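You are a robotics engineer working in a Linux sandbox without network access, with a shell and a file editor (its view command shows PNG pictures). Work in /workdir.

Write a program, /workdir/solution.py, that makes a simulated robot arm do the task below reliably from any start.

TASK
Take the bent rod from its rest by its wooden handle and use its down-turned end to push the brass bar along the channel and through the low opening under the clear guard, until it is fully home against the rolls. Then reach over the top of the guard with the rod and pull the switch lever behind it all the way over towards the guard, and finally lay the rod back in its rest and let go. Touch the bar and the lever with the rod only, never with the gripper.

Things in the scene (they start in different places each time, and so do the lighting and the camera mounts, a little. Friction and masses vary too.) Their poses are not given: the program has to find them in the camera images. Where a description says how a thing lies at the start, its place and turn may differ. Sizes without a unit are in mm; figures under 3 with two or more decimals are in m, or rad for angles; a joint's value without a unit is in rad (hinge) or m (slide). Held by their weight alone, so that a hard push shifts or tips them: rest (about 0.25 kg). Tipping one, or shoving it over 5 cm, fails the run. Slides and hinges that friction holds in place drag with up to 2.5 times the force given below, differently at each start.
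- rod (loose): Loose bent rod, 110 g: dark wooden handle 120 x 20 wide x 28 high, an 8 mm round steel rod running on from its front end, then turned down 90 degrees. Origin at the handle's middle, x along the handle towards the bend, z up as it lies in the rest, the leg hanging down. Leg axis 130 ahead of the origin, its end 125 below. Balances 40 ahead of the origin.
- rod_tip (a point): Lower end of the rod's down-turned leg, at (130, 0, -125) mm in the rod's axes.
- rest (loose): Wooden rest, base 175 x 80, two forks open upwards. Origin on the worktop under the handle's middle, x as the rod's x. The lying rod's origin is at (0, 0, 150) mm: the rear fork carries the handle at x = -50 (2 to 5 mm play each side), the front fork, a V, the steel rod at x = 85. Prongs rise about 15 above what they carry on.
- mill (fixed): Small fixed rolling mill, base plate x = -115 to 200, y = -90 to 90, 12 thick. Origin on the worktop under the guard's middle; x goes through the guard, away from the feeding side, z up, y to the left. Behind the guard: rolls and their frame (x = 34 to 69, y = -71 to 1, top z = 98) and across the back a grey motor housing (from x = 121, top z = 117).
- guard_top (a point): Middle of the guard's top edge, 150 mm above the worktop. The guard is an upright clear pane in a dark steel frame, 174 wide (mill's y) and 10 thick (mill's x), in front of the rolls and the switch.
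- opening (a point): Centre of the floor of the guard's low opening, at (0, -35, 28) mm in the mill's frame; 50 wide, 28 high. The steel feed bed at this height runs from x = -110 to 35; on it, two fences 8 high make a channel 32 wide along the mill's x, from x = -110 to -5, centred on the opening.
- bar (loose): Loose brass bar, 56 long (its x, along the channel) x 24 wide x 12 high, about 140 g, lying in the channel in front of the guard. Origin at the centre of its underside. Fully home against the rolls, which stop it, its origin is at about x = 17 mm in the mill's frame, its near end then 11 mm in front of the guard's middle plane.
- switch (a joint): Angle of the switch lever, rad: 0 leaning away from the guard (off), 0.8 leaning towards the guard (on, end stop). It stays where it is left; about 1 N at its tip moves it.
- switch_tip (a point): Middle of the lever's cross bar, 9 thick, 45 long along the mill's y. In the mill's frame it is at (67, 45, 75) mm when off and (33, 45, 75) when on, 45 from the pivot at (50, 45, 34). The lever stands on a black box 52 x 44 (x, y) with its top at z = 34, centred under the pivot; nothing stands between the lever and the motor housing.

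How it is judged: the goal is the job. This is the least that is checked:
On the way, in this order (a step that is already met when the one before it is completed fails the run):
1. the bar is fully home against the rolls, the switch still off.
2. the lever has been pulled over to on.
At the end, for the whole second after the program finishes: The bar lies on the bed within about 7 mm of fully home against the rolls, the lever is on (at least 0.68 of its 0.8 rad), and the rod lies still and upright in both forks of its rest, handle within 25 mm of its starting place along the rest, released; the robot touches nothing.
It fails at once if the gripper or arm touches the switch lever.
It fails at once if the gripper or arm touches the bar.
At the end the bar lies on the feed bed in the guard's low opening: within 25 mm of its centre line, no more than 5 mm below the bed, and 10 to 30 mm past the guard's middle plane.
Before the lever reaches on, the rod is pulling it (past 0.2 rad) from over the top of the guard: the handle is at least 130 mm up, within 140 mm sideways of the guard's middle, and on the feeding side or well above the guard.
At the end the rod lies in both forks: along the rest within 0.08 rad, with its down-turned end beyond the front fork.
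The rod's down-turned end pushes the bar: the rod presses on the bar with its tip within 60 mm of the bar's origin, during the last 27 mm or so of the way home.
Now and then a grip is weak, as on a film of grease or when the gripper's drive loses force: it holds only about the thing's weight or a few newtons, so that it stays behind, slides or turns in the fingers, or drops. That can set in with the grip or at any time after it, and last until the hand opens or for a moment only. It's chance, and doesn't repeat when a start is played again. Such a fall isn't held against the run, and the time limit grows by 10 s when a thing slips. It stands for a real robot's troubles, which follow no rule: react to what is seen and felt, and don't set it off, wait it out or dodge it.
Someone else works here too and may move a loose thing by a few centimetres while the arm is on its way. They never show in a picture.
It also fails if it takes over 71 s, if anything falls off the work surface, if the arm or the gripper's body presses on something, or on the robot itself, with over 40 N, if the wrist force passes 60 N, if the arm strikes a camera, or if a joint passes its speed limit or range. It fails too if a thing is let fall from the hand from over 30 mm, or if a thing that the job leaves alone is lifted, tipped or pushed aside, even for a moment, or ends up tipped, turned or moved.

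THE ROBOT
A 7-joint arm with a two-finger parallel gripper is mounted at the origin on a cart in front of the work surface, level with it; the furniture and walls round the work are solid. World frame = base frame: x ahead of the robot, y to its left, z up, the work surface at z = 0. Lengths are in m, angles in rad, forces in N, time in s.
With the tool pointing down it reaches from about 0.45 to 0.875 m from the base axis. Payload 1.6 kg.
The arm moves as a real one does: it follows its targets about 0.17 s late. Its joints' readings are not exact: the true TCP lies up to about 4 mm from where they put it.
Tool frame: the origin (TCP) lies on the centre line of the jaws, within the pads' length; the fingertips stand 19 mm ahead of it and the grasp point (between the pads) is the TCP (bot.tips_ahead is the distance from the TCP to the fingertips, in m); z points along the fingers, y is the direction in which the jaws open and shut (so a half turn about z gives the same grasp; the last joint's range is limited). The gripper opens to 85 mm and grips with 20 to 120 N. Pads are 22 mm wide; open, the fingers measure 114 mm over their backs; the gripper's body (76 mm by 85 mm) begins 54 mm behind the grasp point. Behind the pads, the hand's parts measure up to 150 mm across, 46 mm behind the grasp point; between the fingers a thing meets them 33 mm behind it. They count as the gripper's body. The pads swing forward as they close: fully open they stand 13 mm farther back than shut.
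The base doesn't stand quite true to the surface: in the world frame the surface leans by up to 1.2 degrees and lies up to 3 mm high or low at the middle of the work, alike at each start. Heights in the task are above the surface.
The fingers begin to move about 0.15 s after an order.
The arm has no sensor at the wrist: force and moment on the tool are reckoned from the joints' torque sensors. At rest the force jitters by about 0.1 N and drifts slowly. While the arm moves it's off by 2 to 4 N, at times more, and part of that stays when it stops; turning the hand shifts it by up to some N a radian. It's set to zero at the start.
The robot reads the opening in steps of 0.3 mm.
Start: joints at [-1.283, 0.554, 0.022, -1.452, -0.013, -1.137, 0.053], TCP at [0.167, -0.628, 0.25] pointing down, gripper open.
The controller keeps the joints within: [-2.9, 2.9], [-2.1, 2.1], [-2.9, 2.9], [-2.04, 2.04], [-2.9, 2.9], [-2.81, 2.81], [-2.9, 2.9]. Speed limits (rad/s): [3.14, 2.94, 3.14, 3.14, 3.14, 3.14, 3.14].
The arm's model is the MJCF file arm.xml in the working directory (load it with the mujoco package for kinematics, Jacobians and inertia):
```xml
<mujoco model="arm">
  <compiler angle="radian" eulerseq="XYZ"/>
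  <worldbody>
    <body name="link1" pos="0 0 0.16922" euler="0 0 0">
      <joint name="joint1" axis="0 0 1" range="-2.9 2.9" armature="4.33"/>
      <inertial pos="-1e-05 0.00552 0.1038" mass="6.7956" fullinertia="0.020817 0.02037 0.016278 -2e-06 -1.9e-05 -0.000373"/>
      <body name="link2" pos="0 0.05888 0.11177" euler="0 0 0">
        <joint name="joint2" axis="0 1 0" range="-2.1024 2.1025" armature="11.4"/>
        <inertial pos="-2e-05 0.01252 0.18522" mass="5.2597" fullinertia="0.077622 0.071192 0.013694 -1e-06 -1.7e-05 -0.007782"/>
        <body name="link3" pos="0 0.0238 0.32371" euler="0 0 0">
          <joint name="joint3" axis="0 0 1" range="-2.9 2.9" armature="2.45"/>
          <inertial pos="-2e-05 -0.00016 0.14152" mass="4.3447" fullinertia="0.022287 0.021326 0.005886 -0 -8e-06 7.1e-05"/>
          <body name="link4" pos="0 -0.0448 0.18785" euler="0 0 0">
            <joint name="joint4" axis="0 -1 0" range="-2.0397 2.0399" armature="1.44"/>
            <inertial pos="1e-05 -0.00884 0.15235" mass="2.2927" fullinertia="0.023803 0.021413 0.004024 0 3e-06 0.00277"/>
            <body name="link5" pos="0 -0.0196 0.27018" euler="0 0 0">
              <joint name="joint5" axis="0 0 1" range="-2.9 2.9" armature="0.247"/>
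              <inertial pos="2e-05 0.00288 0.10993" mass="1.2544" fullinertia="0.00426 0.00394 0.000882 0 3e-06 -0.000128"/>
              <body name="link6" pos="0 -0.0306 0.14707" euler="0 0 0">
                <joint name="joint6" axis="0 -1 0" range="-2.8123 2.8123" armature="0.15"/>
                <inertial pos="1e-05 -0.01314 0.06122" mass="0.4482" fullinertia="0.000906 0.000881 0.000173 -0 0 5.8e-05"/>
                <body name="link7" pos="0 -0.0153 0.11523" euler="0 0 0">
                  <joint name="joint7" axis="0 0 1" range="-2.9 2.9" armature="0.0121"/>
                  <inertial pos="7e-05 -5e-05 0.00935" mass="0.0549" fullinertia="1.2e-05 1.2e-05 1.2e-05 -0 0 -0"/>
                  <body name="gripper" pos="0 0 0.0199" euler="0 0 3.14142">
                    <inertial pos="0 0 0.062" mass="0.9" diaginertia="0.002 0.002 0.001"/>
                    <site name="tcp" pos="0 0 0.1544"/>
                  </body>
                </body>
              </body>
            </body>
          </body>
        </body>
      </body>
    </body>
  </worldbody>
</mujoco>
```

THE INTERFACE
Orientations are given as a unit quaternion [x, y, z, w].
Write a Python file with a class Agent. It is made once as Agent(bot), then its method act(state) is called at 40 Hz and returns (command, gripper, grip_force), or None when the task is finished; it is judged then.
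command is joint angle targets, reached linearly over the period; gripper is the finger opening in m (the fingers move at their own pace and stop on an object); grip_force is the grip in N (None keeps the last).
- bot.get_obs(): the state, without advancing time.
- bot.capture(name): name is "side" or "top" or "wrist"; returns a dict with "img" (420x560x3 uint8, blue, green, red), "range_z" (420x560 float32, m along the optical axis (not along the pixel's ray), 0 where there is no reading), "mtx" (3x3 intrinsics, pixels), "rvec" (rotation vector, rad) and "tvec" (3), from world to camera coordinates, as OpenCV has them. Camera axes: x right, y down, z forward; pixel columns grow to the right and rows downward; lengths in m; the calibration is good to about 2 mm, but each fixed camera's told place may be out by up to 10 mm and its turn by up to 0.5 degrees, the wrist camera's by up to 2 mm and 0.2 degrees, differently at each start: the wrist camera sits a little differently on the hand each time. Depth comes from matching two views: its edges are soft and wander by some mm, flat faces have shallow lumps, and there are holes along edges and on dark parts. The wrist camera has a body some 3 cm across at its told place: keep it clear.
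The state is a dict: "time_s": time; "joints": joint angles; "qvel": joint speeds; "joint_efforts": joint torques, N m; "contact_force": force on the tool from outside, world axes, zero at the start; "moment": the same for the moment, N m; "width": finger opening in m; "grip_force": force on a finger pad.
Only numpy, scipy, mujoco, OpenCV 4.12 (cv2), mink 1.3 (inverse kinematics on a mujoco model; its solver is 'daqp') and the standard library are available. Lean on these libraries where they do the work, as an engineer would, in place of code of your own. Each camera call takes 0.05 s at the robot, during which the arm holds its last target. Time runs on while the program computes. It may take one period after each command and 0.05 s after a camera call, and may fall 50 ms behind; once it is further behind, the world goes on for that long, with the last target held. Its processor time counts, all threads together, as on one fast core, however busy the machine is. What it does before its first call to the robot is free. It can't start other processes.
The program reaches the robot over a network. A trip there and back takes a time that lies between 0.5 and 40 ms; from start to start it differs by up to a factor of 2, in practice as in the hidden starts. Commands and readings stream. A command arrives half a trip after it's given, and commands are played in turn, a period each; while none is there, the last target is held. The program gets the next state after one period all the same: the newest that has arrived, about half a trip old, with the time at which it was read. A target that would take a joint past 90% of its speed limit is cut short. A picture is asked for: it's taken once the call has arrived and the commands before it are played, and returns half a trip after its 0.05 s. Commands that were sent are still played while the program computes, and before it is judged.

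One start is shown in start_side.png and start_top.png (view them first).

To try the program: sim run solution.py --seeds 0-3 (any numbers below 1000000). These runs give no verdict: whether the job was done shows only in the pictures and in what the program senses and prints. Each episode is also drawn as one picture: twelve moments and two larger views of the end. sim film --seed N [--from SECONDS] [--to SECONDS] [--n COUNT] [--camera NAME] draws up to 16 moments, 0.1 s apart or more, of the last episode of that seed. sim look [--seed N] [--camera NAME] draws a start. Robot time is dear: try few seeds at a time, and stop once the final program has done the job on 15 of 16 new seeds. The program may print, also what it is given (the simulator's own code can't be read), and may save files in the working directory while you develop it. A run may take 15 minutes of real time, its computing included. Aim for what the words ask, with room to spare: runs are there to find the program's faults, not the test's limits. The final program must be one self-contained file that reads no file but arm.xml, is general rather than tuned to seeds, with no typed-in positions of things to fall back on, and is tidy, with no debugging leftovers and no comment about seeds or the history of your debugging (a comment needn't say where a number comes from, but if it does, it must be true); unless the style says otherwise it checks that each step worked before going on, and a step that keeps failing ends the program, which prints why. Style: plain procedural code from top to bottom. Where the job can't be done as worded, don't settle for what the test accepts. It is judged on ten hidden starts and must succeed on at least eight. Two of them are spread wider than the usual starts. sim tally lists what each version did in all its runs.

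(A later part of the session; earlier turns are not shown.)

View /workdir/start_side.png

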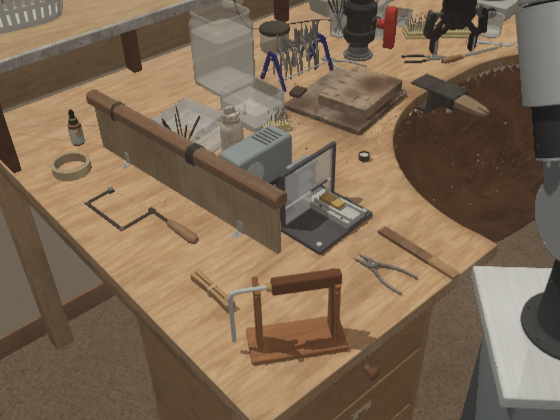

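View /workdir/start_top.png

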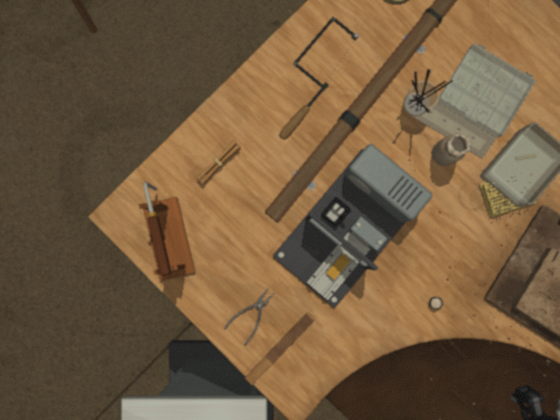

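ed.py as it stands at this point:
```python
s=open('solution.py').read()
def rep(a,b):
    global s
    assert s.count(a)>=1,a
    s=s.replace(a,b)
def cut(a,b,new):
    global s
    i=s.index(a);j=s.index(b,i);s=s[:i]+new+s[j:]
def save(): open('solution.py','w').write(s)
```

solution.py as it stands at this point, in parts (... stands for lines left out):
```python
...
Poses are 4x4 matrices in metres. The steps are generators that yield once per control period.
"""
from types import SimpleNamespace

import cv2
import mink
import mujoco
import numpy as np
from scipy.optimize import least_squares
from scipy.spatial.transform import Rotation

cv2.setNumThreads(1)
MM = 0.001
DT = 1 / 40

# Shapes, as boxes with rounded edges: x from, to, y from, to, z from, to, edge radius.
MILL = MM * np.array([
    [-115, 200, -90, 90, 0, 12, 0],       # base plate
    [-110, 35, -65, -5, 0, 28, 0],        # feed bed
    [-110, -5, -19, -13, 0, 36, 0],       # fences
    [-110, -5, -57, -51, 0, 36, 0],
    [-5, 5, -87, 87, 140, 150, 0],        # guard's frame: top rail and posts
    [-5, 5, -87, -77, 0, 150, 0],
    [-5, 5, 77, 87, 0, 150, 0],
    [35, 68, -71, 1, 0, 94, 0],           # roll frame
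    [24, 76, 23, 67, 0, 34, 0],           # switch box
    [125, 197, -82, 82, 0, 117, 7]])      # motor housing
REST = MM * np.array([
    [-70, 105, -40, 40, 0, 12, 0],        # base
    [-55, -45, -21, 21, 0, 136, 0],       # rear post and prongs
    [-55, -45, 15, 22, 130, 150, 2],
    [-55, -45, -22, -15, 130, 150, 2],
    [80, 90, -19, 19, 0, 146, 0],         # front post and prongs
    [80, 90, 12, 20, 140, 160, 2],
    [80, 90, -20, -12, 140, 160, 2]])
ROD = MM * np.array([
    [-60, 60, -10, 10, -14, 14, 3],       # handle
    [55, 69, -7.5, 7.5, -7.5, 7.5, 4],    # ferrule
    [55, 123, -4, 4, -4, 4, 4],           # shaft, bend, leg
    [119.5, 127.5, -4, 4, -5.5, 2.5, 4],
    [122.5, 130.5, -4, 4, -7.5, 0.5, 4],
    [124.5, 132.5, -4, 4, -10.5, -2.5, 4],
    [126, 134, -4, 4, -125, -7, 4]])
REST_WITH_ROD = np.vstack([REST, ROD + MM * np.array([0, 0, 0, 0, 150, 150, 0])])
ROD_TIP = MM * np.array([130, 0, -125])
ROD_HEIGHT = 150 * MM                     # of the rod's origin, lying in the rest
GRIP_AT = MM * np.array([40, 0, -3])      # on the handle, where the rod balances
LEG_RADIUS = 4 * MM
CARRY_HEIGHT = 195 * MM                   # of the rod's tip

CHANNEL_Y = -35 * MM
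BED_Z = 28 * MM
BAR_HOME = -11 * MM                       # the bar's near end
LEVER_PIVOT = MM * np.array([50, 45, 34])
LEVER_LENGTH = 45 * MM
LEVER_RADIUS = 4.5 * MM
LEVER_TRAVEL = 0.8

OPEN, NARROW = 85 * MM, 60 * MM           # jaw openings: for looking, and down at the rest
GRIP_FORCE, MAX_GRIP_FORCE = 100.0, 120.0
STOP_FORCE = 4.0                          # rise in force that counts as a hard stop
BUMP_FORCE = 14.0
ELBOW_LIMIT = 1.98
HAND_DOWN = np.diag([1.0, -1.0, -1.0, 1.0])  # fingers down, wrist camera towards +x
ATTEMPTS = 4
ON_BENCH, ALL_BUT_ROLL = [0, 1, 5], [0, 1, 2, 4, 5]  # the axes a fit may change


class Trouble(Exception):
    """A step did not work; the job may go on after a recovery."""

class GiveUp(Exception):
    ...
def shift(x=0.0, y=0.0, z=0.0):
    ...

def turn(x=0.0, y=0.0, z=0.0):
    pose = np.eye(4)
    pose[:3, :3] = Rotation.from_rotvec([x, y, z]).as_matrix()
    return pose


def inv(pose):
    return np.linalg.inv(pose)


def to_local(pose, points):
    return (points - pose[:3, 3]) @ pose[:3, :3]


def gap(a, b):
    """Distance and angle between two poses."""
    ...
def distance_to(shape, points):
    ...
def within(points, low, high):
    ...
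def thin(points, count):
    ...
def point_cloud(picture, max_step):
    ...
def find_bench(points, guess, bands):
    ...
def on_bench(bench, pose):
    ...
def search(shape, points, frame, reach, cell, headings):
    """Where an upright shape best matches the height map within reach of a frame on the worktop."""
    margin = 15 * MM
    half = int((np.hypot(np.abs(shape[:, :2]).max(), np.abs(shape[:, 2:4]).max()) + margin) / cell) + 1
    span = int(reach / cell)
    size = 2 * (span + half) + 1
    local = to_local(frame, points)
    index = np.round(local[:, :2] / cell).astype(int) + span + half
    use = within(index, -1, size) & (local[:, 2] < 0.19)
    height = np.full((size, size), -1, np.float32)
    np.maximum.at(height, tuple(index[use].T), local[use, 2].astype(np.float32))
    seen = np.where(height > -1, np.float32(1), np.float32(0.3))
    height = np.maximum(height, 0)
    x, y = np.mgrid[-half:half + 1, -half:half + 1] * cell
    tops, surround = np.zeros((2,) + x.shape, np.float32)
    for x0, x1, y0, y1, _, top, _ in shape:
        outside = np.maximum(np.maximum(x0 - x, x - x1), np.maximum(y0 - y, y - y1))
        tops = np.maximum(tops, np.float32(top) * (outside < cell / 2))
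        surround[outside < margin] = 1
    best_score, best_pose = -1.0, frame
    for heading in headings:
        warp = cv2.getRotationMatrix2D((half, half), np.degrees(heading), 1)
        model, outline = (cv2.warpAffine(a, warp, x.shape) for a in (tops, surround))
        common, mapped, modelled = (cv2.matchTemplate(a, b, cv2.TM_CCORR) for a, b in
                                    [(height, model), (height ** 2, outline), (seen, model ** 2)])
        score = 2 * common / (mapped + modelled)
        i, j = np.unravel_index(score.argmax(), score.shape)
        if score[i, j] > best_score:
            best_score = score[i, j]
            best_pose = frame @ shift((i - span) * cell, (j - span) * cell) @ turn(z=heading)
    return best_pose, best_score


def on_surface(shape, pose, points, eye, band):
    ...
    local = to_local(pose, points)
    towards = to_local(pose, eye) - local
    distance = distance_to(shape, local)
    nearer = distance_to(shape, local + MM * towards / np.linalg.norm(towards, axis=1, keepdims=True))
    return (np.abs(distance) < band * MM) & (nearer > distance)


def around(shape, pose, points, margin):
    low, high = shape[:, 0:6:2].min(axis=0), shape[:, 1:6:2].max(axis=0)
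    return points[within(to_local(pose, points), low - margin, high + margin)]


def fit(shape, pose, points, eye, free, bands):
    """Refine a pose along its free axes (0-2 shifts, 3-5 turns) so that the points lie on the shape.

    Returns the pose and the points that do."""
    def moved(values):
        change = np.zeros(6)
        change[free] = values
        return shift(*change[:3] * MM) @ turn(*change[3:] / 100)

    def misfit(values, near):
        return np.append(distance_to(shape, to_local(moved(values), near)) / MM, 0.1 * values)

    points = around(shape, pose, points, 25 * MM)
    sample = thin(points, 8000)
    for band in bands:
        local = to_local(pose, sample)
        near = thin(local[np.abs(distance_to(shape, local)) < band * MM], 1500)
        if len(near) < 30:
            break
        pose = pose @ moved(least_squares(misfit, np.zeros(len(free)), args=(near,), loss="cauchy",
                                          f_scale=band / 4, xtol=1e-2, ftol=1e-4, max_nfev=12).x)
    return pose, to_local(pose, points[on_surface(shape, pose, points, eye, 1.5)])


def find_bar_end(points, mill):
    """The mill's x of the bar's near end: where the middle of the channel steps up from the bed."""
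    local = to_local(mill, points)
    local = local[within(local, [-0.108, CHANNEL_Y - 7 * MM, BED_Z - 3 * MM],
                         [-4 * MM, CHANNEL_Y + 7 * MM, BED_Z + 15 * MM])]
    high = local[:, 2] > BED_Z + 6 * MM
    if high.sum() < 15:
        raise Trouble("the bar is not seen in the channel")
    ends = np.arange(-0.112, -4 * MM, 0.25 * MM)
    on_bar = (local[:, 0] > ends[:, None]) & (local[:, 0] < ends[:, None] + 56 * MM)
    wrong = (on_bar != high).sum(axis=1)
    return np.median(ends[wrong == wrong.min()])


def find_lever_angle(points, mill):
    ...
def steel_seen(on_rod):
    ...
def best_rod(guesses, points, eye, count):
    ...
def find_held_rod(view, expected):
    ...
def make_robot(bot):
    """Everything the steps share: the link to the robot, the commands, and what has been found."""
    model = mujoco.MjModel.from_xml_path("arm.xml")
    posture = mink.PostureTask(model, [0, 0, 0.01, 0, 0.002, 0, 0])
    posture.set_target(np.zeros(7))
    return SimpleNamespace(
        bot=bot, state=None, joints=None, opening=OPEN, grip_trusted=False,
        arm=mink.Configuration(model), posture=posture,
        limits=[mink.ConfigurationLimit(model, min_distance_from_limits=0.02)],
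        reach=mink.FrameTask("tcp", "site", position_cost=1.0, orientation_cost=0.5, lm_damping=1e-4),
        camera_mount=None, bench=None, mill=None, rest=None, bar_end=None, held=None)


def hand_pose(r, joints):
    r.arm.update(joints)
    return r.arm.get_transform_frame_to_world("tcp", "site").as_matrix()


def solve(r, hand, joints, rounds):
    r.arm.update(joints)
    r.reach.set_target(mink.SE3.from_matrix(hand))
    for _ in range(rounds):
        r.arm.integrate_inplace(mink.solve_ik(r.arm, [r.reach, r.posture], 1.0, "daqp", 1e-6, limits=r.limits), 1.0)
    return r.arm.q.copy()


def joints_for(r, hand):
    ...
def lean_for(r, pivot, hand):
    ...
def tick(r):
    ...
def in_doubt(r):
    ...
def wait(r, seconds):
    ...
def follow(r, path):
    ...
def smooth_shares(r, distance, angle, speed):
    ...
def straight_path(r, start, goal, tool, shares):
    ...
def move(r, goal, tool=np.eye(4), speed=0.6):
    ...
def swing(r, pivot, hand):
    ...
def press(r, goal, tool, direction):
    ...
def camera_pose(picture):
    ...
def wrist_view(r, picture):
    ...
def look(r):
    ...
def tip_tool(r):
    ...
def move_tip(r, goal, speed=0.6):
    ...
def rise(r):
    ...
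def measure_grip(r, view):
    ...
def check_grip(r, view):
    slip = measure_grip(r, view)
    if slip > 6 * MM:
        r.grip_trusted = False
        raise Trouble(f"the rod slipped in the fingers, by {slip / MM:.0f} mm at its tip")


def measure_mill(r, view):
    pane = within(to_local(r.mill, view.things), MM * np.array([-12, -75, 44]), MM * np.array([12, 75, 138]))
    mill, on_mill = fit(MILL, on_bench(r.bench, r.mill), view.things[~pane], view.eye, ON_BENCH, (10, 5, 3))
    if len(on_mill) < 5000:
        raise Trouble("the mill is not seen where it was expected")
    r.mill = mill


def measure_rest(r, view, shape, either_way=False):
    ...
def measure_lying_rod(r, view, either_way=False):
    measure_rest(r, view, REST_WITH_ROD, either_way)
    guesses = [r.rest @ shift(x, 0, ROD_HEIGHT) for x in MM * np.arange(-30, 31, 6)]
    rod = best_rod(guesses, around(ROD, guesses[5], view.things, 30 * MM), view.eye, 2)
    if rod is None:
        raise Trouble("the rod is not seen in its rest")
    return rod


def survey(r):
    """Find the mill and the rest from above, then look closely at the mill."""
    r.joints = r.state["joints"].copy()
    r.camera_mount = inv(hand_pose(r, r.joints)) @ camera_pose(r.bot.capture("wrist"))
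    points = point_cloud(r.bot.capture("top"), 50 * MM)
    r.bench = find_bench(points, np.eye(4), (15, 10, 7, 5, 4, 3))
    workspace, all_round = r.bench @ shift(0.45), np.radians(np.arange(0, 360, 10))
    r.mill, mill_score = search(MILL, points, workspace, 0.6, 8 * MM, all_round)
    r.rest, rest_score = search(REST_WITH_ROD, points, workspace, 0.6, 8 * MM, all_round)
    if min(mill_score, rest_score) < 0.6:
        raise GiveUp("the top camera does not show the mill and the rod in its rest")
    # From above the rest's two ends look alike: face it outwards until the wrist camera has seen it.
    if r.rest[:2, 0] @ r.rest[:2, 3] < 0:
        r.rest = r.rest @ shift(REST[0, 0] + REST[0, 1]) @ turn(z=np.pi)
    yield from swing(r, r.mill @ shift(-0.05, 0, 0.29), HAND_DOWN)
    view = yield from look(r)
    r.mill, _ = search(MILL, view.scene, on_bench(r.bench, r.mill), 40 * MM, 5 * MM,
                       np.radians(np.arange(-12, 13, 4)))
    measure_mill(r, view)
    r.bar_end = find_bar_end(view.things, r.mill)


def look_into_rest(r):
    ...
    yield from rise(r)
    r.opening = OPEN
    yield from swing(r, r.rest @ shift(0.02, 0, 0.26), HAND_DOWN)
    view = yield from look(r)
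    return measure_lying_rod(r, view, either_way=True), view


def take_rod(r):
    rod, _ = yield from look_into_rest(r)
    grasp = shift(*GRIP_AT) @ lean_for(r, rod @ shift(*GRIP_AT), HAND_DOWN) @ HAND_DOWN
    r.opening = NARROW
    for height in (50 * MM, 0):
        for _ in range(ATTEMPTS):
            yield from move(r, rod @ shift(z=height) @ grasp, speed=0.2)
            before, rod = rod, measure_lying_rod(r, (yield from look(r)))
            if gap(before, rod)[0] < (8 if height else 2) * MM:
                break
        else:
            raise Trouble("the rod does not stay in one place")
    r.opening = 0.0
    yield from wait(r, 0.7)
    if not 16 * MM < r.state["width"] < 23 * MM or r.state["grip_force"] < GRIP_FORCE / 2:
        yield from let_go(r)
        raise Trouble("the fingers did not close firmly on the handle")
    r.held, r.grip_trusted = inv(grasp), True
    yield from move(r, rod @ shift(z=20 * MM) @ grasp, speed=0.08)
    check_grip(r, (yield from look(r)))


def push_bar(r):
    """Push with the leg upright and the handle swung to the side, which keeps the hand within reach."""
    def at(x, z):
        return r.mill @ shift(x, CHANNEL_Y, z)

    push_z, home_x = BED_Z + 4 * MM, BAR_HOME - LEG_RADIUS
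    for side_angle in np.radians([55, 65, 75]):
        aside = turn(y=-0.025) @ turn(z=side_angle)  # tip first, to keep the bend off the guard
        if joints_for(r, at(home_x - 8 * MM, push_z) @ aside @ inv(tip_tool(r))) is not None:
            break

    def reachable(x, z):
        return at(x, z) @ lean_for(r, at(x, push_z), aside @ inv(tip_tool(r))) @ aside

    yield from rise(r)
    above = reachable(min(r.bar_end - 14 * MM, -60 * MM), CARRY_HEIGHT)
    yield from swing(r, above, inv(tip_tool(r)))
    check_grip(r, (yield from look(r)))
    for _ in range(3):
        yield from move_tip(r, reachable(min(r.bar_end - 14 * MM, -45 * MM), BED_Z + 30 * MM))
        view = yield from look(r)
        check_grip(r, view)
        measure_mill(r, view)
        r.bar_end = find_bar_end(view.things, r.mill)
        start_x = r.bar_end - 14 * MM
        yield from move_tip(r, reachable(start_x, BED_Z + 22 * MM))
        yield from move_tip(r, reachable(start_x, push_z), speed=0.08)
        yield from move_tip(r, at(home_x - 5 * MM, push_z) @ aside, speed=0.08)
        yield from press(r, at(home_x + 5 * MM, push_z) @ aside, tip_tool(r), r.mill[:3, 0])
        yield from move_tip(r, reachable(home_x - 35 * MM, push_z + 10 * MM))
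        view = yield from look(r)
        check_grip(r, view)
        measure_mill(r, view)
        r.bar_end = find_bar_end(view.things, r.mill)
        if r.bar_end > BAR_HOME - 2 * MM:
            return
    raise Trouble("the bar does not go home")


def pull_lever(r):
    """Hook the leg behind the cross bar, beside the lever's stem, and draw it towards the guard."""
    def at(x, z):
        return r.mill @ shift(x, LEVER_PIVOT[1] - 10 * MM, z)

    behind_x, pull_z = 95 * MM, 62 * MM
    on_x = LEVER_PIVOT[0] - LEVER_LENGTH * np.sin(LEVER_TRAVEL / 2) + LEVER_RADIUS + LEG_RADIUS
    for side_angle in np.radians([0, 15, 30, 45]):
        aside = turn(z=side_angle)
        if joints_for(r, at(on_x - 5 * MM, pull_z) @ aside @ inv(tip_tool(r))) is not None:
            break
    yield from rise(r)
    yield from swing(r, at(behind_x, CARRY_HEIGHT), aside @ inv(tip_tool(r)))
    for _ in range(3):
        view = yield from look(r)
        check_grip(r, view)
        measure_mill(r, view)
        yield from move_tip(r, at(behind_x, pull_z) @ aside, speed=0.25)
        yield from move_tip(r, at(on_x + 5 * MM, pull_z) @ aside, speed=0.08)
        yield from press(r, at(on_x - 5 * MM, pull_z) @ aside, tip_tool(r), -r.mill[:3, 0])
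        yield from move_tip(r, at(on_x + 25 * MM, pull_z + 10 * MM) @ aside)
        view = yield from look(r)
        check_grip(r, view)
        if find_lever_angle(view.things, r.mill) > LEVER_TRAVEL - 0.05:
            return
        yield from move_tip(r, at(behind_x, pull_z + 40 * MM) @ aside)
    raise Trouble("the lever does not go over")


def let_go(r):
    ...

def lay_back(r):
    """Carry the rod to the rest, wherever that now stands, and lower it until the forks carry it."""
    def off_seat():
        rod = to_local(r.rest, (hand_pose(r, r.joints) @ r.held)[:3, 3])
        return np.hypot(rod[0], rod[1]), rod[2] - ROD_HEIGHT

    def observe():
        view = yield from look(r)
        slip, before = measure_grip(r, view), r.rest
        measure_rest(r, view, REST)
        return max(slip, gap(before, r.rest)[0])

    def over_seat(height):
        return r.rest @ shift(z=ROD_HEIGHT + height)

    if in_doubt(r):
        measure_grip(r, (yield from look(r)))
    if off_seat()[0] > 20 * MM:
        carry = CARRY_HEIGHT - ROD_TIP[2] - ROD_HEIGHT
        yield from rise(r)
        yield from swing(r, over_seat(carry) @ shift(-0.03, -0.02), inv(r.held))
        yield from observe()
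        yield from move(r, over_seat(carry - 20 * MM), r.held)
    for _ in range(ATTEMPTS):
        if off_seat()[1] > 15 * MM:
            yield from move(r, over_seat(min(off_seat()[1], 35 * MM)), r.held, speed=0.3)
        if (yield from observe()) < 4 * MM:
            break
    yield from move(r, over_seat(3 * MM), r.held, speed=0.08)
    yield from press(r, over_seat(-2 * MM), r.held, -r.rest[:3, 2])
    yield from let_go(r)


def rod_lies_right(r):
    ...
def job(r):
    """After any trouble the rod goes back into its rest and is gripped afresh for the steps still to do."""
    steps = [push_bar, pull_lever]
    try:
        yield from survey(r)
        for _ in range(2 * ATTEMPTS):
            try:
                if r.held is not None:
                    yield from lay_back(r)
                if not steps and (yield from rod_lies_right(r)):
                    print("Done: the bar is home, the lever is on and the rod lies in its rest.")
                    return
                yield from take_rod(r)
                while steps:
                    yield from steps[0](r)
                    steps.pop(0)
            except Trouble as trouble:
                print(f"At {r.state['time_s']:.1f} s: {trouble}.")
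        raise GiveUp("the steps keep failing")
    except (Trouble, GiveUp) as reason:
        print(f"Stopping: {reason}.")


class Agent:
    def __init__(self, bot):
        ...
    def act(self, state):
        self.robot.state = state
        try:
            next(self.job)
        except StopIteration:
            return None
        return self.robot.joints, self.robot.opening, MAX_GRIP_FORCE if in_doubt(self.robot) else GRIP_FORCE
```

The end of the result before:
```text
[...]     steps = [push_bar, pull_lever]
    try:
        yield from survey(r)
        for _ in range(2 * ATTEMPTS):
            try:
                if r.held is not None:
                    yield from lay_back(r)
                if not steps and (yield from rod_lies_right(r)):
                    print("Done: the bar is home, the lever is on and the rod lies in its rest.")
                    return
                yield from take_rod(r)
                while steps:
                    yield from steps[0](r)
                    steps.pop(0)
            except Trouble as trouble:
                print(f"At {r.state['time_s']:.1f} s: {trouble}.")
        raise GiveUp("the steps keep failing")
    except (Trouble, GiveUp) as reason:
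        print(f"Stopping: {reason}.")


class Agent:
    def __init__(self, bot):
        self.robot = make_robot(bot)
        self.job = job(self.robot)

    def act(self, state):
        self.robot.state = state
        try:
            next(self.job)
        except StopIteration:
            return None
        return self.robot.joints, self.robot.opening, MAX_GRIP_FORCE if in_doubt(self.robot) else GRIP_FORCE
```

```bash
cd /workdir; cat > t6.py <<'E'
import pickle,glob
from solution import *
A=np.radians(np.arange(0,360,10));rows=[]
for f in sorted(glob.glob('old/r*.pkl')+glob.glob('d/r*.pkl')+glob.glob('drops/r*.pkl')):
    caps,log=pickle.load(open(f,'rb'));P=point_cloud(caps[1][1],.05);B=find_bench(P,np.eye(4),(15,10,7,5,4,3));W=B@shift(.45)
    m,ms=search(MILL,P,W,.6,.008,A);r,rs=search(REST_WITH_ROD,P,W,.6,.008,A)
    L=to_local(r,P);_,r2=search(REST_WITH_ROD,P[~within(L,[-.12,-.05,.02],[.16,.05,1])],W,.6,.008,A)
    _,m2=search(MILL,P,m,.6,.008,np.radians(np.arange(40,321,10)))
    u=log[0][0]['contact_force'];mx=0
    for s,q,h in log:
        c=s['contact_force']-u;u=u+.05*c
        if np.abs(s['qvel']).max()>.25: mx=max(mx,np.linalg.norm(c))
    print(f,np.round([ms,m2,rs,r2,mx],2),np.round(m[:2,3],2),np.round(r[:2,3],2))
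E
OPENBLAS_NUM_THREADS=1 python t6.py
```

```text
d/r2304.pkl [0.93 0.81 0.9  0.81 6.99] [ 0.46 -0.42] [ 0.44 -0.04]
d/r2305.pkl [0.94 0.79 0.91 0.82 6.71] [ 0.51 -0.33] [0.44 0.01]
d/r2309.pkl [0.95 0.76 0.94 0.79 6.41] [ 0.45 -0.33] [ 0.41 -0.02]
d/r2310.pkl [0.93 0.78 0.92 0.79 4.65] [ 0.47 -0.36] [0.55 0.06]
d/r2337.pkl [0.93 0.79 0.89 0.8  5.84] [ 0.47 -0.39] [ 0.52 -0.08]
drops/r1927.pkl [0.94 0.77 0.91 0.81 6.04] [ 0.5  -0.39] [0.53 0.02]
drops/r1929.pkl [0.93 0.79 0.88 0.81 3.99] [ 0.51 -0.3 ] [ 0.54 -0.03]
drops/r1932.pkl [0.95 0.79 0.91 0.81 4.01] [ 0.52 -0.34] [ 0.54 -0.02]
drops/r1934.pkl [0.92 0.81 0.9  0.8  4.58] [ 0.44 -0.38] [ 0.51 -0.02]
drops/r1963.pkl [0.93 0.8  0.91 0.82 8.77] [ 0.46 -0.37] [ 0.51 -0.03]
drops/r1972.pkl [0.95 0.77 0.92 0.81 4.83] [ 0.5  -0.38] [ 0.46 -0.02]
old/r1462.pkl [0.95 0.78 0.87 0.83 8.4 ] [ 0.49 -0.34] [0.5  0.04]
old/r1464.pkl [0.93 0.78 0.88 0.8  8.31] [ 0.48 -0.4 ] [ 0.55 -0.01]
old/r1465.pkl [0.92 0.77 0.91 0.81 7.44] [ 0.5  -0.36] [ 0.49 -0.09]
old/r1468.pkl [0.93 0.76 0.92 0.81 7.87] [ 0.47 -0.34] [0.55 0.07]
old/r1495.pkl [ 0.92  0.77  0.93  0.79 26.82] [ 0.51 -0.37] [ 0.48 -0.05]
old/r1497.pkl [0.93 0.79 0.91 0.8  6.08] [ 0.44 -0.4 ] [ 0.47 -0.04]
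old/r1657.pkl [0.92 0.77 0.93 0.79 6.82] [ 0.51 -0.37] [ 0.48 -0.05]
old/r1685.pkl [0.93 0.79 0.94 0.8  6.79] [ 0.49 -0.37] [ 0.53 -0.02]
old/r1688.pkl [0.93 0.77 0.91 0.8  5.76] [ 0.47 -0.33] [0.55 0.08]
old/r1690.pkl [0.93 0.77 0.89 0.79 6.29] [ 0.48 -0.34] [0.46 0.  ]
old/r1692.pkl [0.93 0.81 0.92 0.81 4.9 ] [ 0.45 -0.39] [ 0.47 -0.04]
old/r1725.pkl [0.92 0.79 0.93 0.8  5.98] [ 0.47 -0.37] [ 0.51 -0.08]
old/r1729.pkl [0.92 0.8  0.86 0.81 6.99] [ 0.46 -0.4 ] [0.55 0.08]
old/r1732.pkl [0.92 0.79 0.93 0.82 6.64] [ 0.47 -0.41] [ 0.55 -0.06]
old/r2063.pkl [0.93 0.81 0.89 0.8  5.87] [ 0.43 -0.38] [0.56 0.08]
old/r2064.pkl [0.93 0.77 0.93 0.81 8.75] [ 0.5  -0.36] [ 0.56 -0.01]
old/r2067.pkl [0.91 0.77 0.88 0.84 5.52] [ 0.5  -0.34] [0.58 0.05]
old/r2070.pkl [0.93 0.78 0.91 0.82 6.29] [ 0.48 -0.32] [0.53 0.04]
old/r2097.pkl [0.93 0.78 0.89 0.81 6.27] [ 0.5  -0.33] [ 0.5  -0.08]
old/r2100.pkl [0.92 0.8  0.9  0.81 7.72] [ 0.46 -0.41] [0.55 0.02]
old/r2103.pkl [0.93 0.78 0.9  0.8  5.64] [ 0.4  -0.41] [ 0.55 -0.09]
old/r2116.pkl [0.93 0.78 0.91 0.8  6.38] [ 0.49 -0.4 ] [ 0.45 -0.05]
```

```bash
cd /workdir; cat > t7.py <<'E'
import pickle,glob,sys
import solution as S
src=open('solution.py').read().replace('margin = 15 * MM',f'margin = {sys.argv[1]} * MM');exec(src)
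A=np.radians(np.arange(0,360,10));rows=[]
for f in sorted(glob.glob('old/r*.pkl')+glob.glob('d/r*.pkl')):
    caps,log=pickle.load(open(f,'rb'));P=point_cloud(caps[1][1],.05);B=find_bench(P,np.eye(4),(15,10,7,5,4,3));W=B@shift(.45)
    m=caps[3][3]['mill'];P=P[~within(to_local(m,P),[-.125,-.105,-1],[.21,.105,1])]
    r,rs=search(REST_WITH_ROD,P,W,.6,.008,A)
    L=to_local(r,P);p2,r2=search(REST_WITH_ROD,P[~within(L,[-.12,-.05,.02],[.16,.05,1])],W,.6,.008,A)
    rows.append([rs,r2,rs-r2,*p2[:2,3]])
rows=np.array(rows);print(sys.argv[1],rows.min(0).round(2),rows.max(0).round(2),rows[:6,3:].round(2).tolist())
E
for m in 15 25 35; do OPENBLAS_NUM_THREADS=1 python t7.py $m & done; wait
```

```text
35 [ 0.86  0.72  0.1   0.6  -0.49] [ 0.94  0.77  0.21  0.91 -0.21] [[0.91, -0.49], [0.62, -0.23], [0.61, -0.23], [0.62, -0.23], [0.62, -0.22], [0.61, -0.22]]
25 [ 0.86  0.76  0.06  0.6  -0.49] [ 0.94  0.82  0.17  0.91 -0.21] [[0.91, -0.49], [0.62, -0.23], [0.61, -0.23], [0.61, -0.22], [0.63, -0.23], [0.61, -0.22]]
15 [ 0.86  0.78  0.04  0.61 -0.49] [ 0.94  0.84  0.15  0.92 -0.21] [[0.91, -0.49], [0.62, -0.23], [0.92, -0.48], [0.62, -0.23], [0.63, -0.23], [0.61, -0.22]]
```

```bash
cd /workdir; python - <<'E'
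from ed import *
rep('''matches the height map within reach of a frame on the worktop."""
    margin = 15 * MM''','''matches the height map within reach of a frame on the worktop.

    Returns its pose and a score up to 1. The shape must stand free, and unseen cells count for little."""
    margin = 4 * cell''')
rep('''    r.rest, rest_score = search(REST_WITH_ROD, points, workspace''','''    off_mill = ~within(to_local(r.mill, points)[:, :2], MILL[0, [0, 2]] - 12 * MM, MILL[0, [1, 3]] + 12 * MM)
    r.rest, rest_score = search(REST_WITH_ROD, points[off_mill], workspace''')
rep('''def inv(pose):
    return np.linalg.inv(pose)


''','')
rep("import numpy as np\n","import numpy as np\nfrom numpy.linalg import inv\n")
rep("    Returns the pose and the points that do.","    Returns the pose and, in the shape's frame, the points that do. Bands are in mm.")
rep("def around(shape, pose, points, margin):\n",'def around(shape, pose, points, margin):\n    """The points in a shape\'s bounding box, grown by a margin."""\n')
rep("BAR_HOME = -11 * MM                       # the bar's near end\n","BAR_LENGTH = 56 * MM\nBAR_HOME = -11 * MM                       # the bar's near end\n")
rep("ends[:, None] + 56 * MM","ends[:, None] + BAR_LENGTH")
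rep("BUMP_FORCE = 14.0\n","BUMP_FORCE = 14.0                         # sudden change in force that stops a move\n")
rep('''    """Everything the steps share: the link to the robot, the commands, and what has been found."""''','''    """Everything the steps share: the link to the robot, the commands, and what has been found.

    held is the rod's pose in the hand, or None while the hand is empty."""''')
rep("def solve(r, hand, joints, rounds):\n",'def solve(r, hand, joints, rounds):\n    """Inverse kinematics, starting from the given joint angles."""\n')
rep('''def measure_mill(r, view):
''','''def measure_mill(r, view):
    """Refine the mill's pose. The pane is left out: it is so thin that a fit can take one face for the other."""
''')
rep('''    guesses = [r.rest @ shift(x, 0, ROD_HEIGHT) for x in MM * np.arange(-30, 31, 6)]
    rod = best_rod(guesses, around(ROD, guesses[5], view.things, 30 * MM), view.eye, 2)''','''    seat = r.rest @ shift(z=ROD_HEIGHT)
    guesses = [seat @ shift(x) for x in MM * np.arange(-30, 31, 6)]
    rod = best_rod(guesses, around(ROD, seat, view.things, 30 * MM), view.eye, 2)''')
rep("def take_rod(r):\n",'def take_rod(r):\n    """Come down on the handle in two stages, looking each time, grip it and lift it out of the forks."""\n')
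rep('''            if gap(before, rod)[0] < (8 if height else 2) * MM:
                break
''','''            moved = gap(before, rod)[0]
            if moved < (8 if height else 2) * MM:
                break
            if moved > 15 * MM and not height:
                raise Trouble("the rod was moved from between the fingers")
''')
rep('''        if r.bar_end > BAR_HOME - 2 * MM:
''','''        if r.bar_end > BAR_HOME - 2 * MM:
            print(f"The bar is home, at x = {(r.bar_end + BAR_LENGTH / 2) / MM:.1f} mm.")
''')
rep('''        if find_lever_angle(view.things, r.mill) > LEVER_TRAVEL - 0.05:
''','''        angle = find_lever_angle(view.things, r.mill)
        if angle > LEVER_TRAVEL - 0.05:
            print(f"The lever is on, at {angle:.2f} rad.")
''')
rep('''    def off_seat():
''','''    def off_seat():
        """How far the rod is beside and above its place in the rest."""
''')
rep('''    def observe():
''','''    def observe():
        """Measure the grip and the rest anew; returns how far either has moved."""
''')
rep("Done: the bar is home, the lever is on and the rod lies in its rest.","The rod lies in its rest. Done.")
rep('''    def reachable(x, z):
''','''    def reachable(x, z):
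        """The tip's pose, leaning as far as the arm needs to reach the bed at this x."""
''')
rep("    for _ in range(3):\n","    for _ in range(ATTEMPTS):\n")
rep("ATTEMPTS = 4","ATTEMPTS = 3")
rep("range(2 * ATTEMPTS)","range(ROUNDS)")
rep("ATTEMPTS = 3\n","ATTEMPTS = 3                              # tries within a step\nROUNDS = 7                                # fresh starts after a trouble\n")
rep("# fresh starts after a trouble","# passes through the job's loop; two do when all goes well")
rep('''        return self.robot.joints, self.robot.opening, MAX_GRIP_FORCE if in_doubt(self.robot) else GRIP_FORCE''','''        force = MAX_GRIP_FORCE if in_doubt(self.robot) else GRIP_FORCE
        return self.robot.joints, self.robot.opening, force''')
save()
E
OPENBLAS_NUM_THREADS=1 python dry.py 1 | cut -c1-130 | head -3; sim run solution.py --seeds 100-107 | grep -v printed
```

```text
mill r 0.57 rest r 0.61 bar -0.068 t 30 ikerr 0.0 hand 15 rod 1.7 low 193 v 1.8 q4 -2.00 The rod lies in its rest. Done.
mill r 0.59 rest r 0.57 bar -0.070 t 30 ikerr 0.0 hand 15 rod 1.7 low 193 v 1.8 q4 -1.96 The rod lies in its rest. Done.
mill r 0.59 rest r 0.49 bar -0.071 t 30 ikerr 0.0 hand 15 rod 1.7 low 192 v 1.7 q4 -1.97 The rod lies in its rest. Done.
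seed 100: ran (31.27 s, 1.25 s of it while the program computed)
  peaks (forces smoothed over 0.04 s; joint_speed as a share of its limit): {'wrist_N': 7.04, 'joint_speed': 0.45}
    The bar is home, at x = 16.6 mm.
    The lever is on, at 0.81 rad.
    The rod lies in its rest. Done.
seed 101: ran (31.74 s, 1.48 s of it while the program computed)
  peaks (forces smoothed over 0.04 s; joint_speed as a share of its limit): {'wrist_N': 7.37, 'joint_speed': 0.47}
    The bar is home, at x = 16.9 mm.
    The lever is on, at 0.78 rad.
    The rod lies in its rest. Done.
seed 102: ran (32.27 s, 1.37 s of it while the program computed)
  peaks (forces smoothed over 0.04 s; joint_speed as a share of its limit): {'wrist_N': 6.24, 'joint_speed': 0.46}
    The bar is home, at x = 16.6 mm.
    The lever is on, at 0.81 rad.
    The rod lies in its rest. Done.
seed 103: ran (30.8 s, 1.28 s of it while the program computed)
  peaks (forces smoothed over 0.04 s; joint_speed as a share of its limit): {'wrist_N': 7.89, 'joint_speed': 0.47}
    The bar is home, at x = 16.8 mm.
    The lever is on, at 0.80 rad.
    The rod lies in its rest. Done.
seed 104: ran (31.17 s, 1.05 s of it while the program computed)
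  peaks (forces smoothed over 0.04 s; joint_speed as a share of its limit): {'wrist_N': 7.04, 'joint_speed': 0.46}
    The bar is home, at x = 16.8 mm.
    The lever is on, at 0.79 rad.
    The rod lies in its rest. Done.
seed 105: ran (31.02 s, 1.22 s of it while the program computed)
  peaks (forces smoothed over 0.04 s; joint_speed as a share of its limit): {'wrist_N': 8.24, 'joint_speed': 0.47}
    The bar is home, at x = 16.3 mm.
    The lever is on, at 0.79 rad.
    The rod lies in its rest. Done.
seed 106: ran (30.73 s, 1.29 s of it while the program computed)
  peaks (forces smoothed over 0.04 s; joint_speed as a share of its limit): {'wrist_N': 8.16, 'joint_speed': 0.46}
    The bar is home, at x = 17.3 mm.
    The lever is on, at 0.79 rad.
    The rod lies in its rest. Done.
seed 107: ran (30.8 s, 1.07 s of it while the program computed)
  peaks (forces smoothed over 0.04 s; joint_speed as a share of its limit): {'wrist_N': 8.14, 'joint_speed': 0.47}
    The bar is home, at x = 17.5 mm.
    The lever is on, at 0.80 rad.
    The rod lies in its rest. Done.
seed 100 drawn, picture: /workdir/pics/film_50_100.png
seed 101 drawn, picture: /workdir/pics/film_50_101.png
seed 102 drawn, picture: /workdir/pics/film_50_102.png
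seed 103 drawn, picture: /workdir/pics/film_50_103.png
seed 104 drawn, picture: /workdir/pics/film_50_104.png
seed 105 drawn, picture: /workdir/pics/film_50_105.png
seed 106 drawn, picture: /workdir/pics/film_50_106.png
seed 107 drawn, picture: /workdir/pics/film_50_107.png
8 run
```

```bash
cd /workdir; sim tally | tail -15; ls -la solution.py; sim run solution.py --seeds 108-115 | grep -v printed
```

```text
version 1, grab.py: 6 runs, on seeds 0-5; peak wrist force 0 N, highest fall 0 mm, largest shift of a thing to be left alone 0 mm
version 2, ex1.py: 1 runs, on seeds 0; peak wrist force 0 N, highest fall 0 mm, largest shift of a thing to be left alone 0 mm
version 3, ex1.py: 1 runs, on seeds 0; peak wrist force 9 N, highest fall 0 mm, largest shift of a thing to be left alone 0 mm
version 4, dev.py: 1 runs, on seeds 0; peak wrist force 7 N, highest fall 0 mm, largest shift of a thing to be left alone 0 mm
version 5, dev.py: 6 runs, on seeds 1-6; peak wrist force 34 N, highest fall 0 mm, largest shift of a thing to be left alone 0 mm
version 6, dev.py: 8 runs, on seeds 5,7-13; peak wrist force 9 N, highest fall 0 mm, largest shift of a thing to be left alone 0 mm
version 7, dev.py: 6 runs, on seeds 20-25; peak wrist force 8 N, highest fall 946 mm, largest shift of a thing to be left alone 0 mm
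version 8, dev.py: 8 runs, on seeds 30-37; peak wrist force 9 N, highest fall 0 mm, largest shift of a thing to be left alone 0 mm
version 9, dev.py: 5 runs, on seeds 40-44; peak wrist force 12 N, highest fall 0 mm, largest shift of a thing to be left alone 0 mm
version 10, solution.py as it stands: 8 runs, on seeds 100-107; peak wrist force 8 N, highest fall 0 mm, largest shift of a thing to be left alone 0 mm
-rw-r--r-- 1 agent agent 31146 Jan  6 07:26 solution.py
seed 108: ran (31.73 s, 1.27 s of it while the program computed)
  peaks (forces smoothed over 0.04 s; joint_speed as a share of its limit): {'wrist_N': 7.71, 'joint_speed': 0.47}
    The bar is home, at x = 17.3 mm.
    The lever is on, at 0.80 rad.
    The rod lies in its rest. Done.
seed 109: ran (31.12 s, 1.39 s of it while the program computed)
  peaks (forces smoothed over 0.04 s; joint_speed as a share of its limit): {'wrist_N': 7.83, 'joint_speed': 0.46}
    The bar is home, at x = 17.1 mm.
    The lever is on, at 0.81 rad.
    The rod lies in its rest. Done.
seed 110: ran (31.62 s, 1.31 s of it while the program computed)
  peaks (forces smoothed over 0.04 s; joint_speed as a share of its limit): {'wrist_N': 8.77, 'joint_speed': 0.46}
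    The bar is home, at x = 16.3 mm.
    The lever is on, at 0.79 rad.
    The rod lies in its rest. Done.
seed 111: ran (32.13 s, 1.31 s of it while the program computed)
  peaks (forces smoothed over 0.04 s; joint_speed as a share of its limit): {'wrist_N': 7.84, 'joint_speed': 0.47}
    The bar is home, at x = 16.3 mm.
    The lever is on, at 0.79 rad.
    The rod lies in its rest. Done.
seed 112: ran (31.58 s, 1.4 s of it while the program computed)
  peaks (forces smoothed over 0.04 s; joint_speed as a share of its limit): {'wrist_N': 8.53, 'joint_speed': 0.46}
    The bar is home, at x = 17.0 mm.
    The lever is on, at 0.80 rad.
    The rod lies in its rest. Done.
seed 113: ran (31.72 s, 1.21 s of it while the program computed)
  peaks (forces smoothed over 0.04 s; joint_speed as a share of its limit): {'wrist_N': 8.12, 'joint_speed': 0.47}
    The bar is home, at x = 17.0 mm.
    The lever is on, at 0.79 rad.
    The rod lies in its rest. Done.
seed 114: ran (32.51 s, 1.33 s of it while the program computed)
  peaks (forces smoothed over 0.04 s; joint_speed as a share of its limit): {'wrist_N': 7.38, 'joint_speed': 0.52}
    The bar is home, at x = 17.3 mm.
    The lever is on, at 0.81 rad.
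    The rod lies in its rest. Done.
seed 115: ran (40.48 s, 2.24 s of it while the program computed)
  peaks (forces smoothed over 0.04 s; joint_speed as a share of its limit): {'wrist_N': 7.88, 'joint_speed': 0.5}
    At 7.2 s: the grip went weak.
    The bar is home, at x = 17.3 mm.
    The lever is on, at 0.81 rad.
    The rod lies in its rest. Done.
seed 108 drawn, picture: /workdir/pics/film_58_108.png
seed 109 drawn, picture: /workdir/pics/film_58_109.png
seed 110 drawn, picture: /workdir/pics/film_58_110.png
seed 111 drawn, picture: /workdir/pics/film_58_111.png
seed 112 drawn, picture: /workdir/pics/film_58_112.png
seed 113 drawn, picture: /workdir/pics/film_58_113.png
seed 114 drawn, picture: /workdir/pics/film_58_114.png
seed 115 drawn, picture: /workdir/pics/film_58_115.png
8 run
```

```bash
cd /workdir; python - <<'E'
import cv2,glob,numpy as np
fs=[glob.glob(f'pics/film_*_{s}.png')[0] for s in range(100,116)]
o=[]
for s,f in zip(range(100,116),fs):
    im=cv2.imread(f);a=cv2.resize(im[735:1075,170:430],(229,300));b=cv2.resize(im[830:1060,890:1130],(313,300),interpolation=cv2.INTER_CUBIC)
    x=np.hstack([a,b]);cv2.putText(x,str(s),(4,20),0,.7,(0,255,0),2);o.append(x)
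cv2.imwrite('m.png',np.vstack([np.hstack(o[i:i+4]) for i in range(0,16,4)]))
E
sim tally | tail -1; awk 'length>120' solution.py; grep -n -i -E "seed|open\(|pickle" solution.py
```

View /workdir/m.png

View /workdir/pics/film_58_115.png

```text
version 10, solution.py as it stands: 16 runs, on seeds 100-115; peak wrist force 9 N, highest fall 0 mm, largest shift of a thing to be left alone 0 mm
318:    seed = r.joints.copy()
319:    seed[0] = np.arctan2(hand[1, 3], hand[0, 3])
320:    seed[6] = (seed[0] - np.arctan2(hand[1, 0], hand[0, 0]) + np.pi) % (2 * np.pi) - np.pi
321:    joints = solve(r, hand, np.clip(seed, -2.8, 2.8), 10)
```

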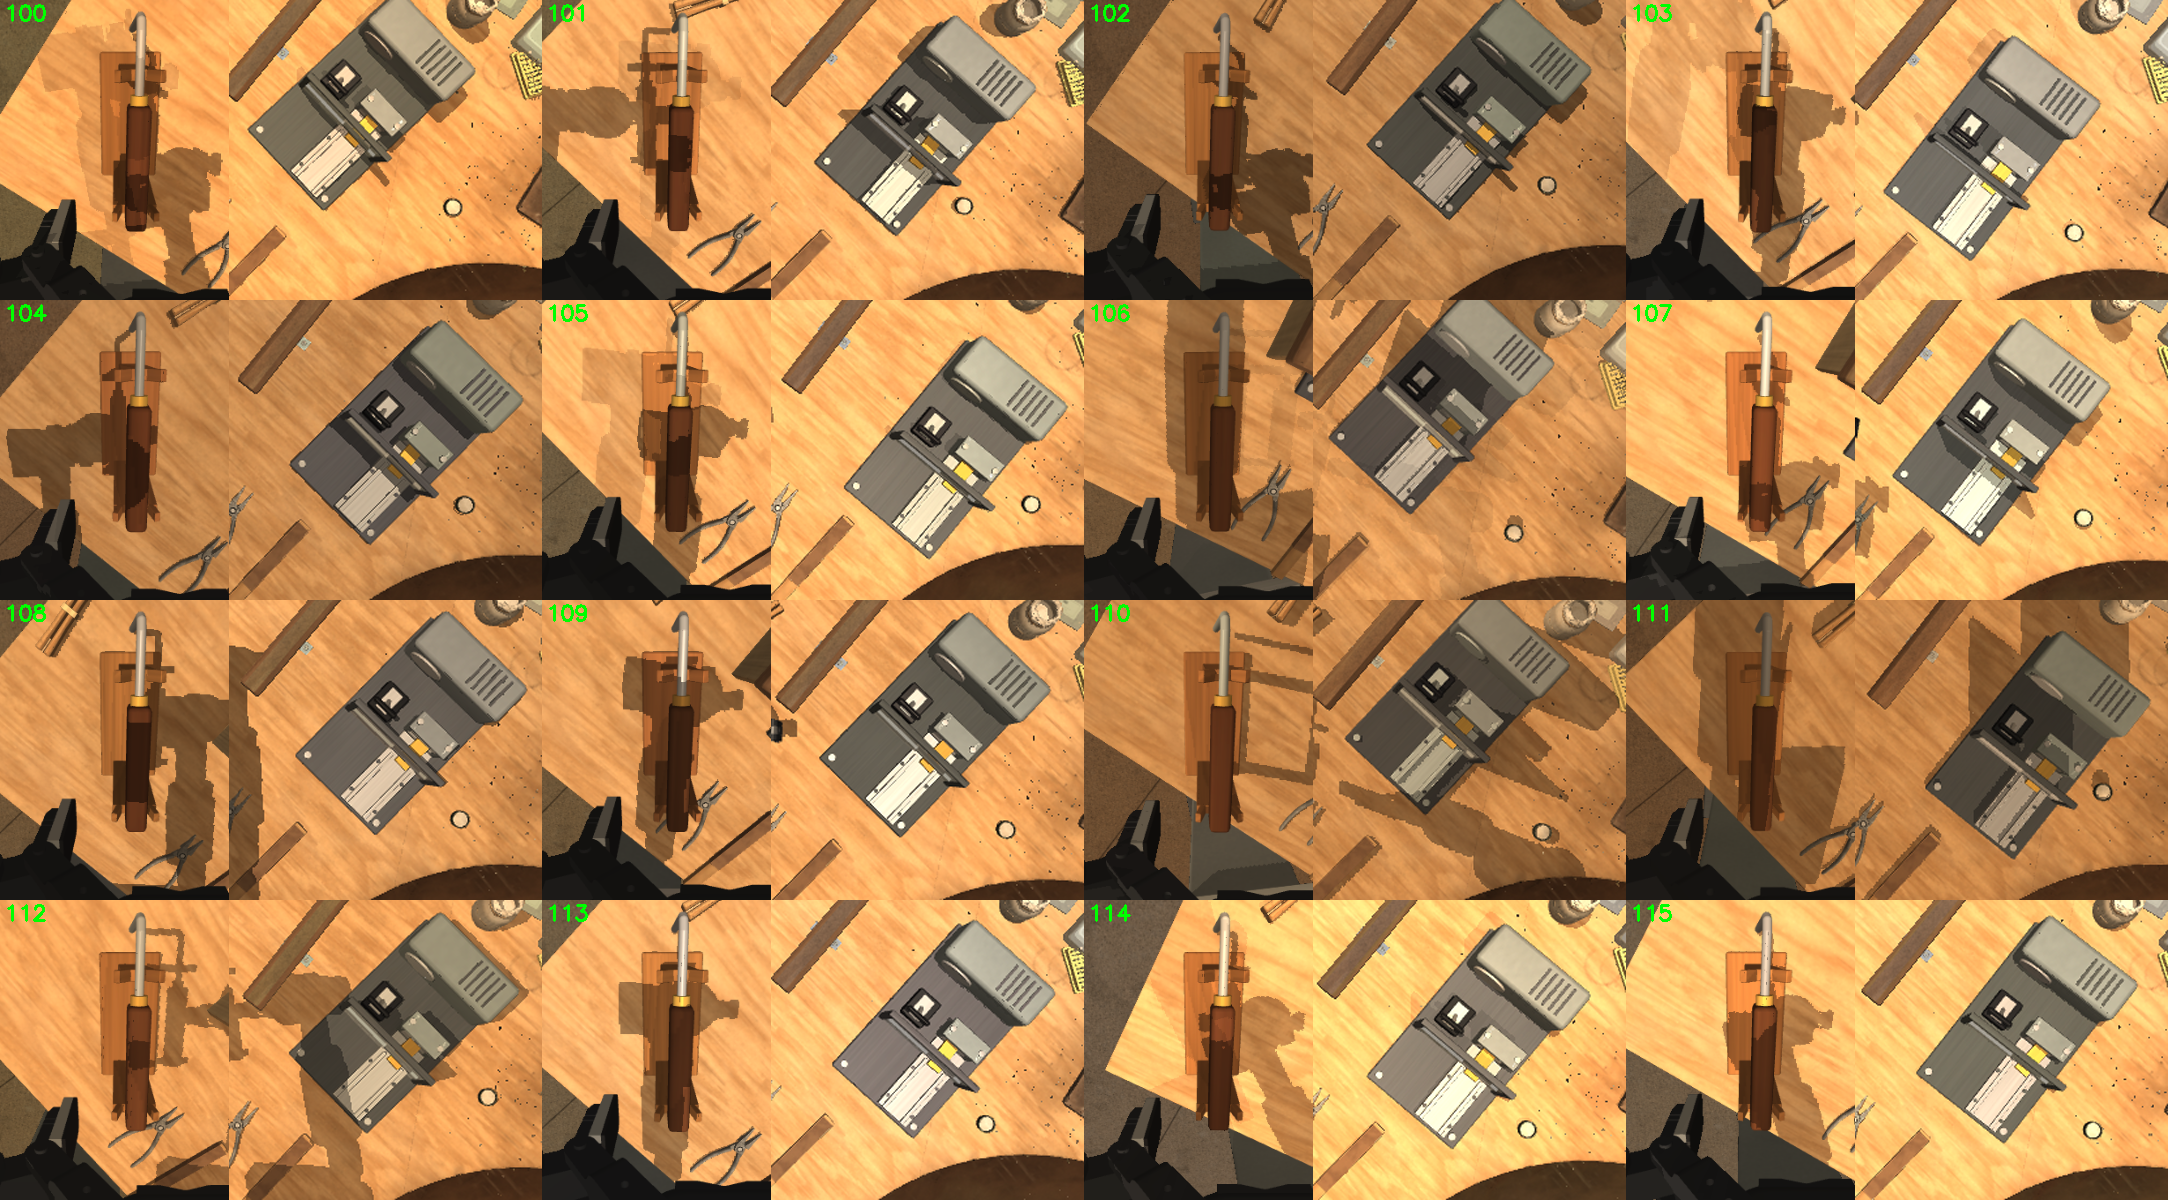

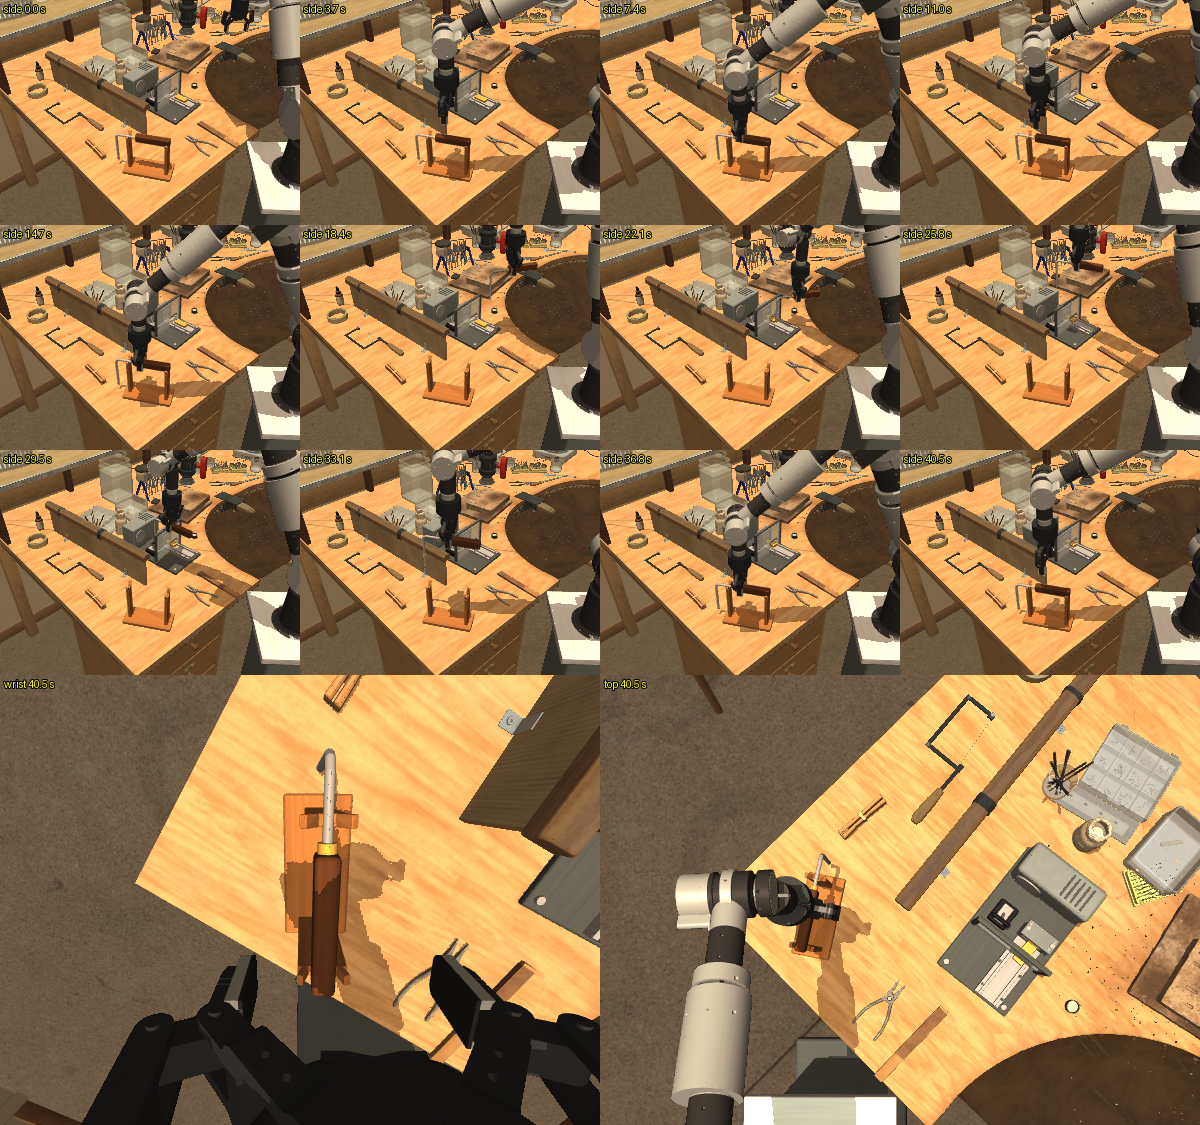

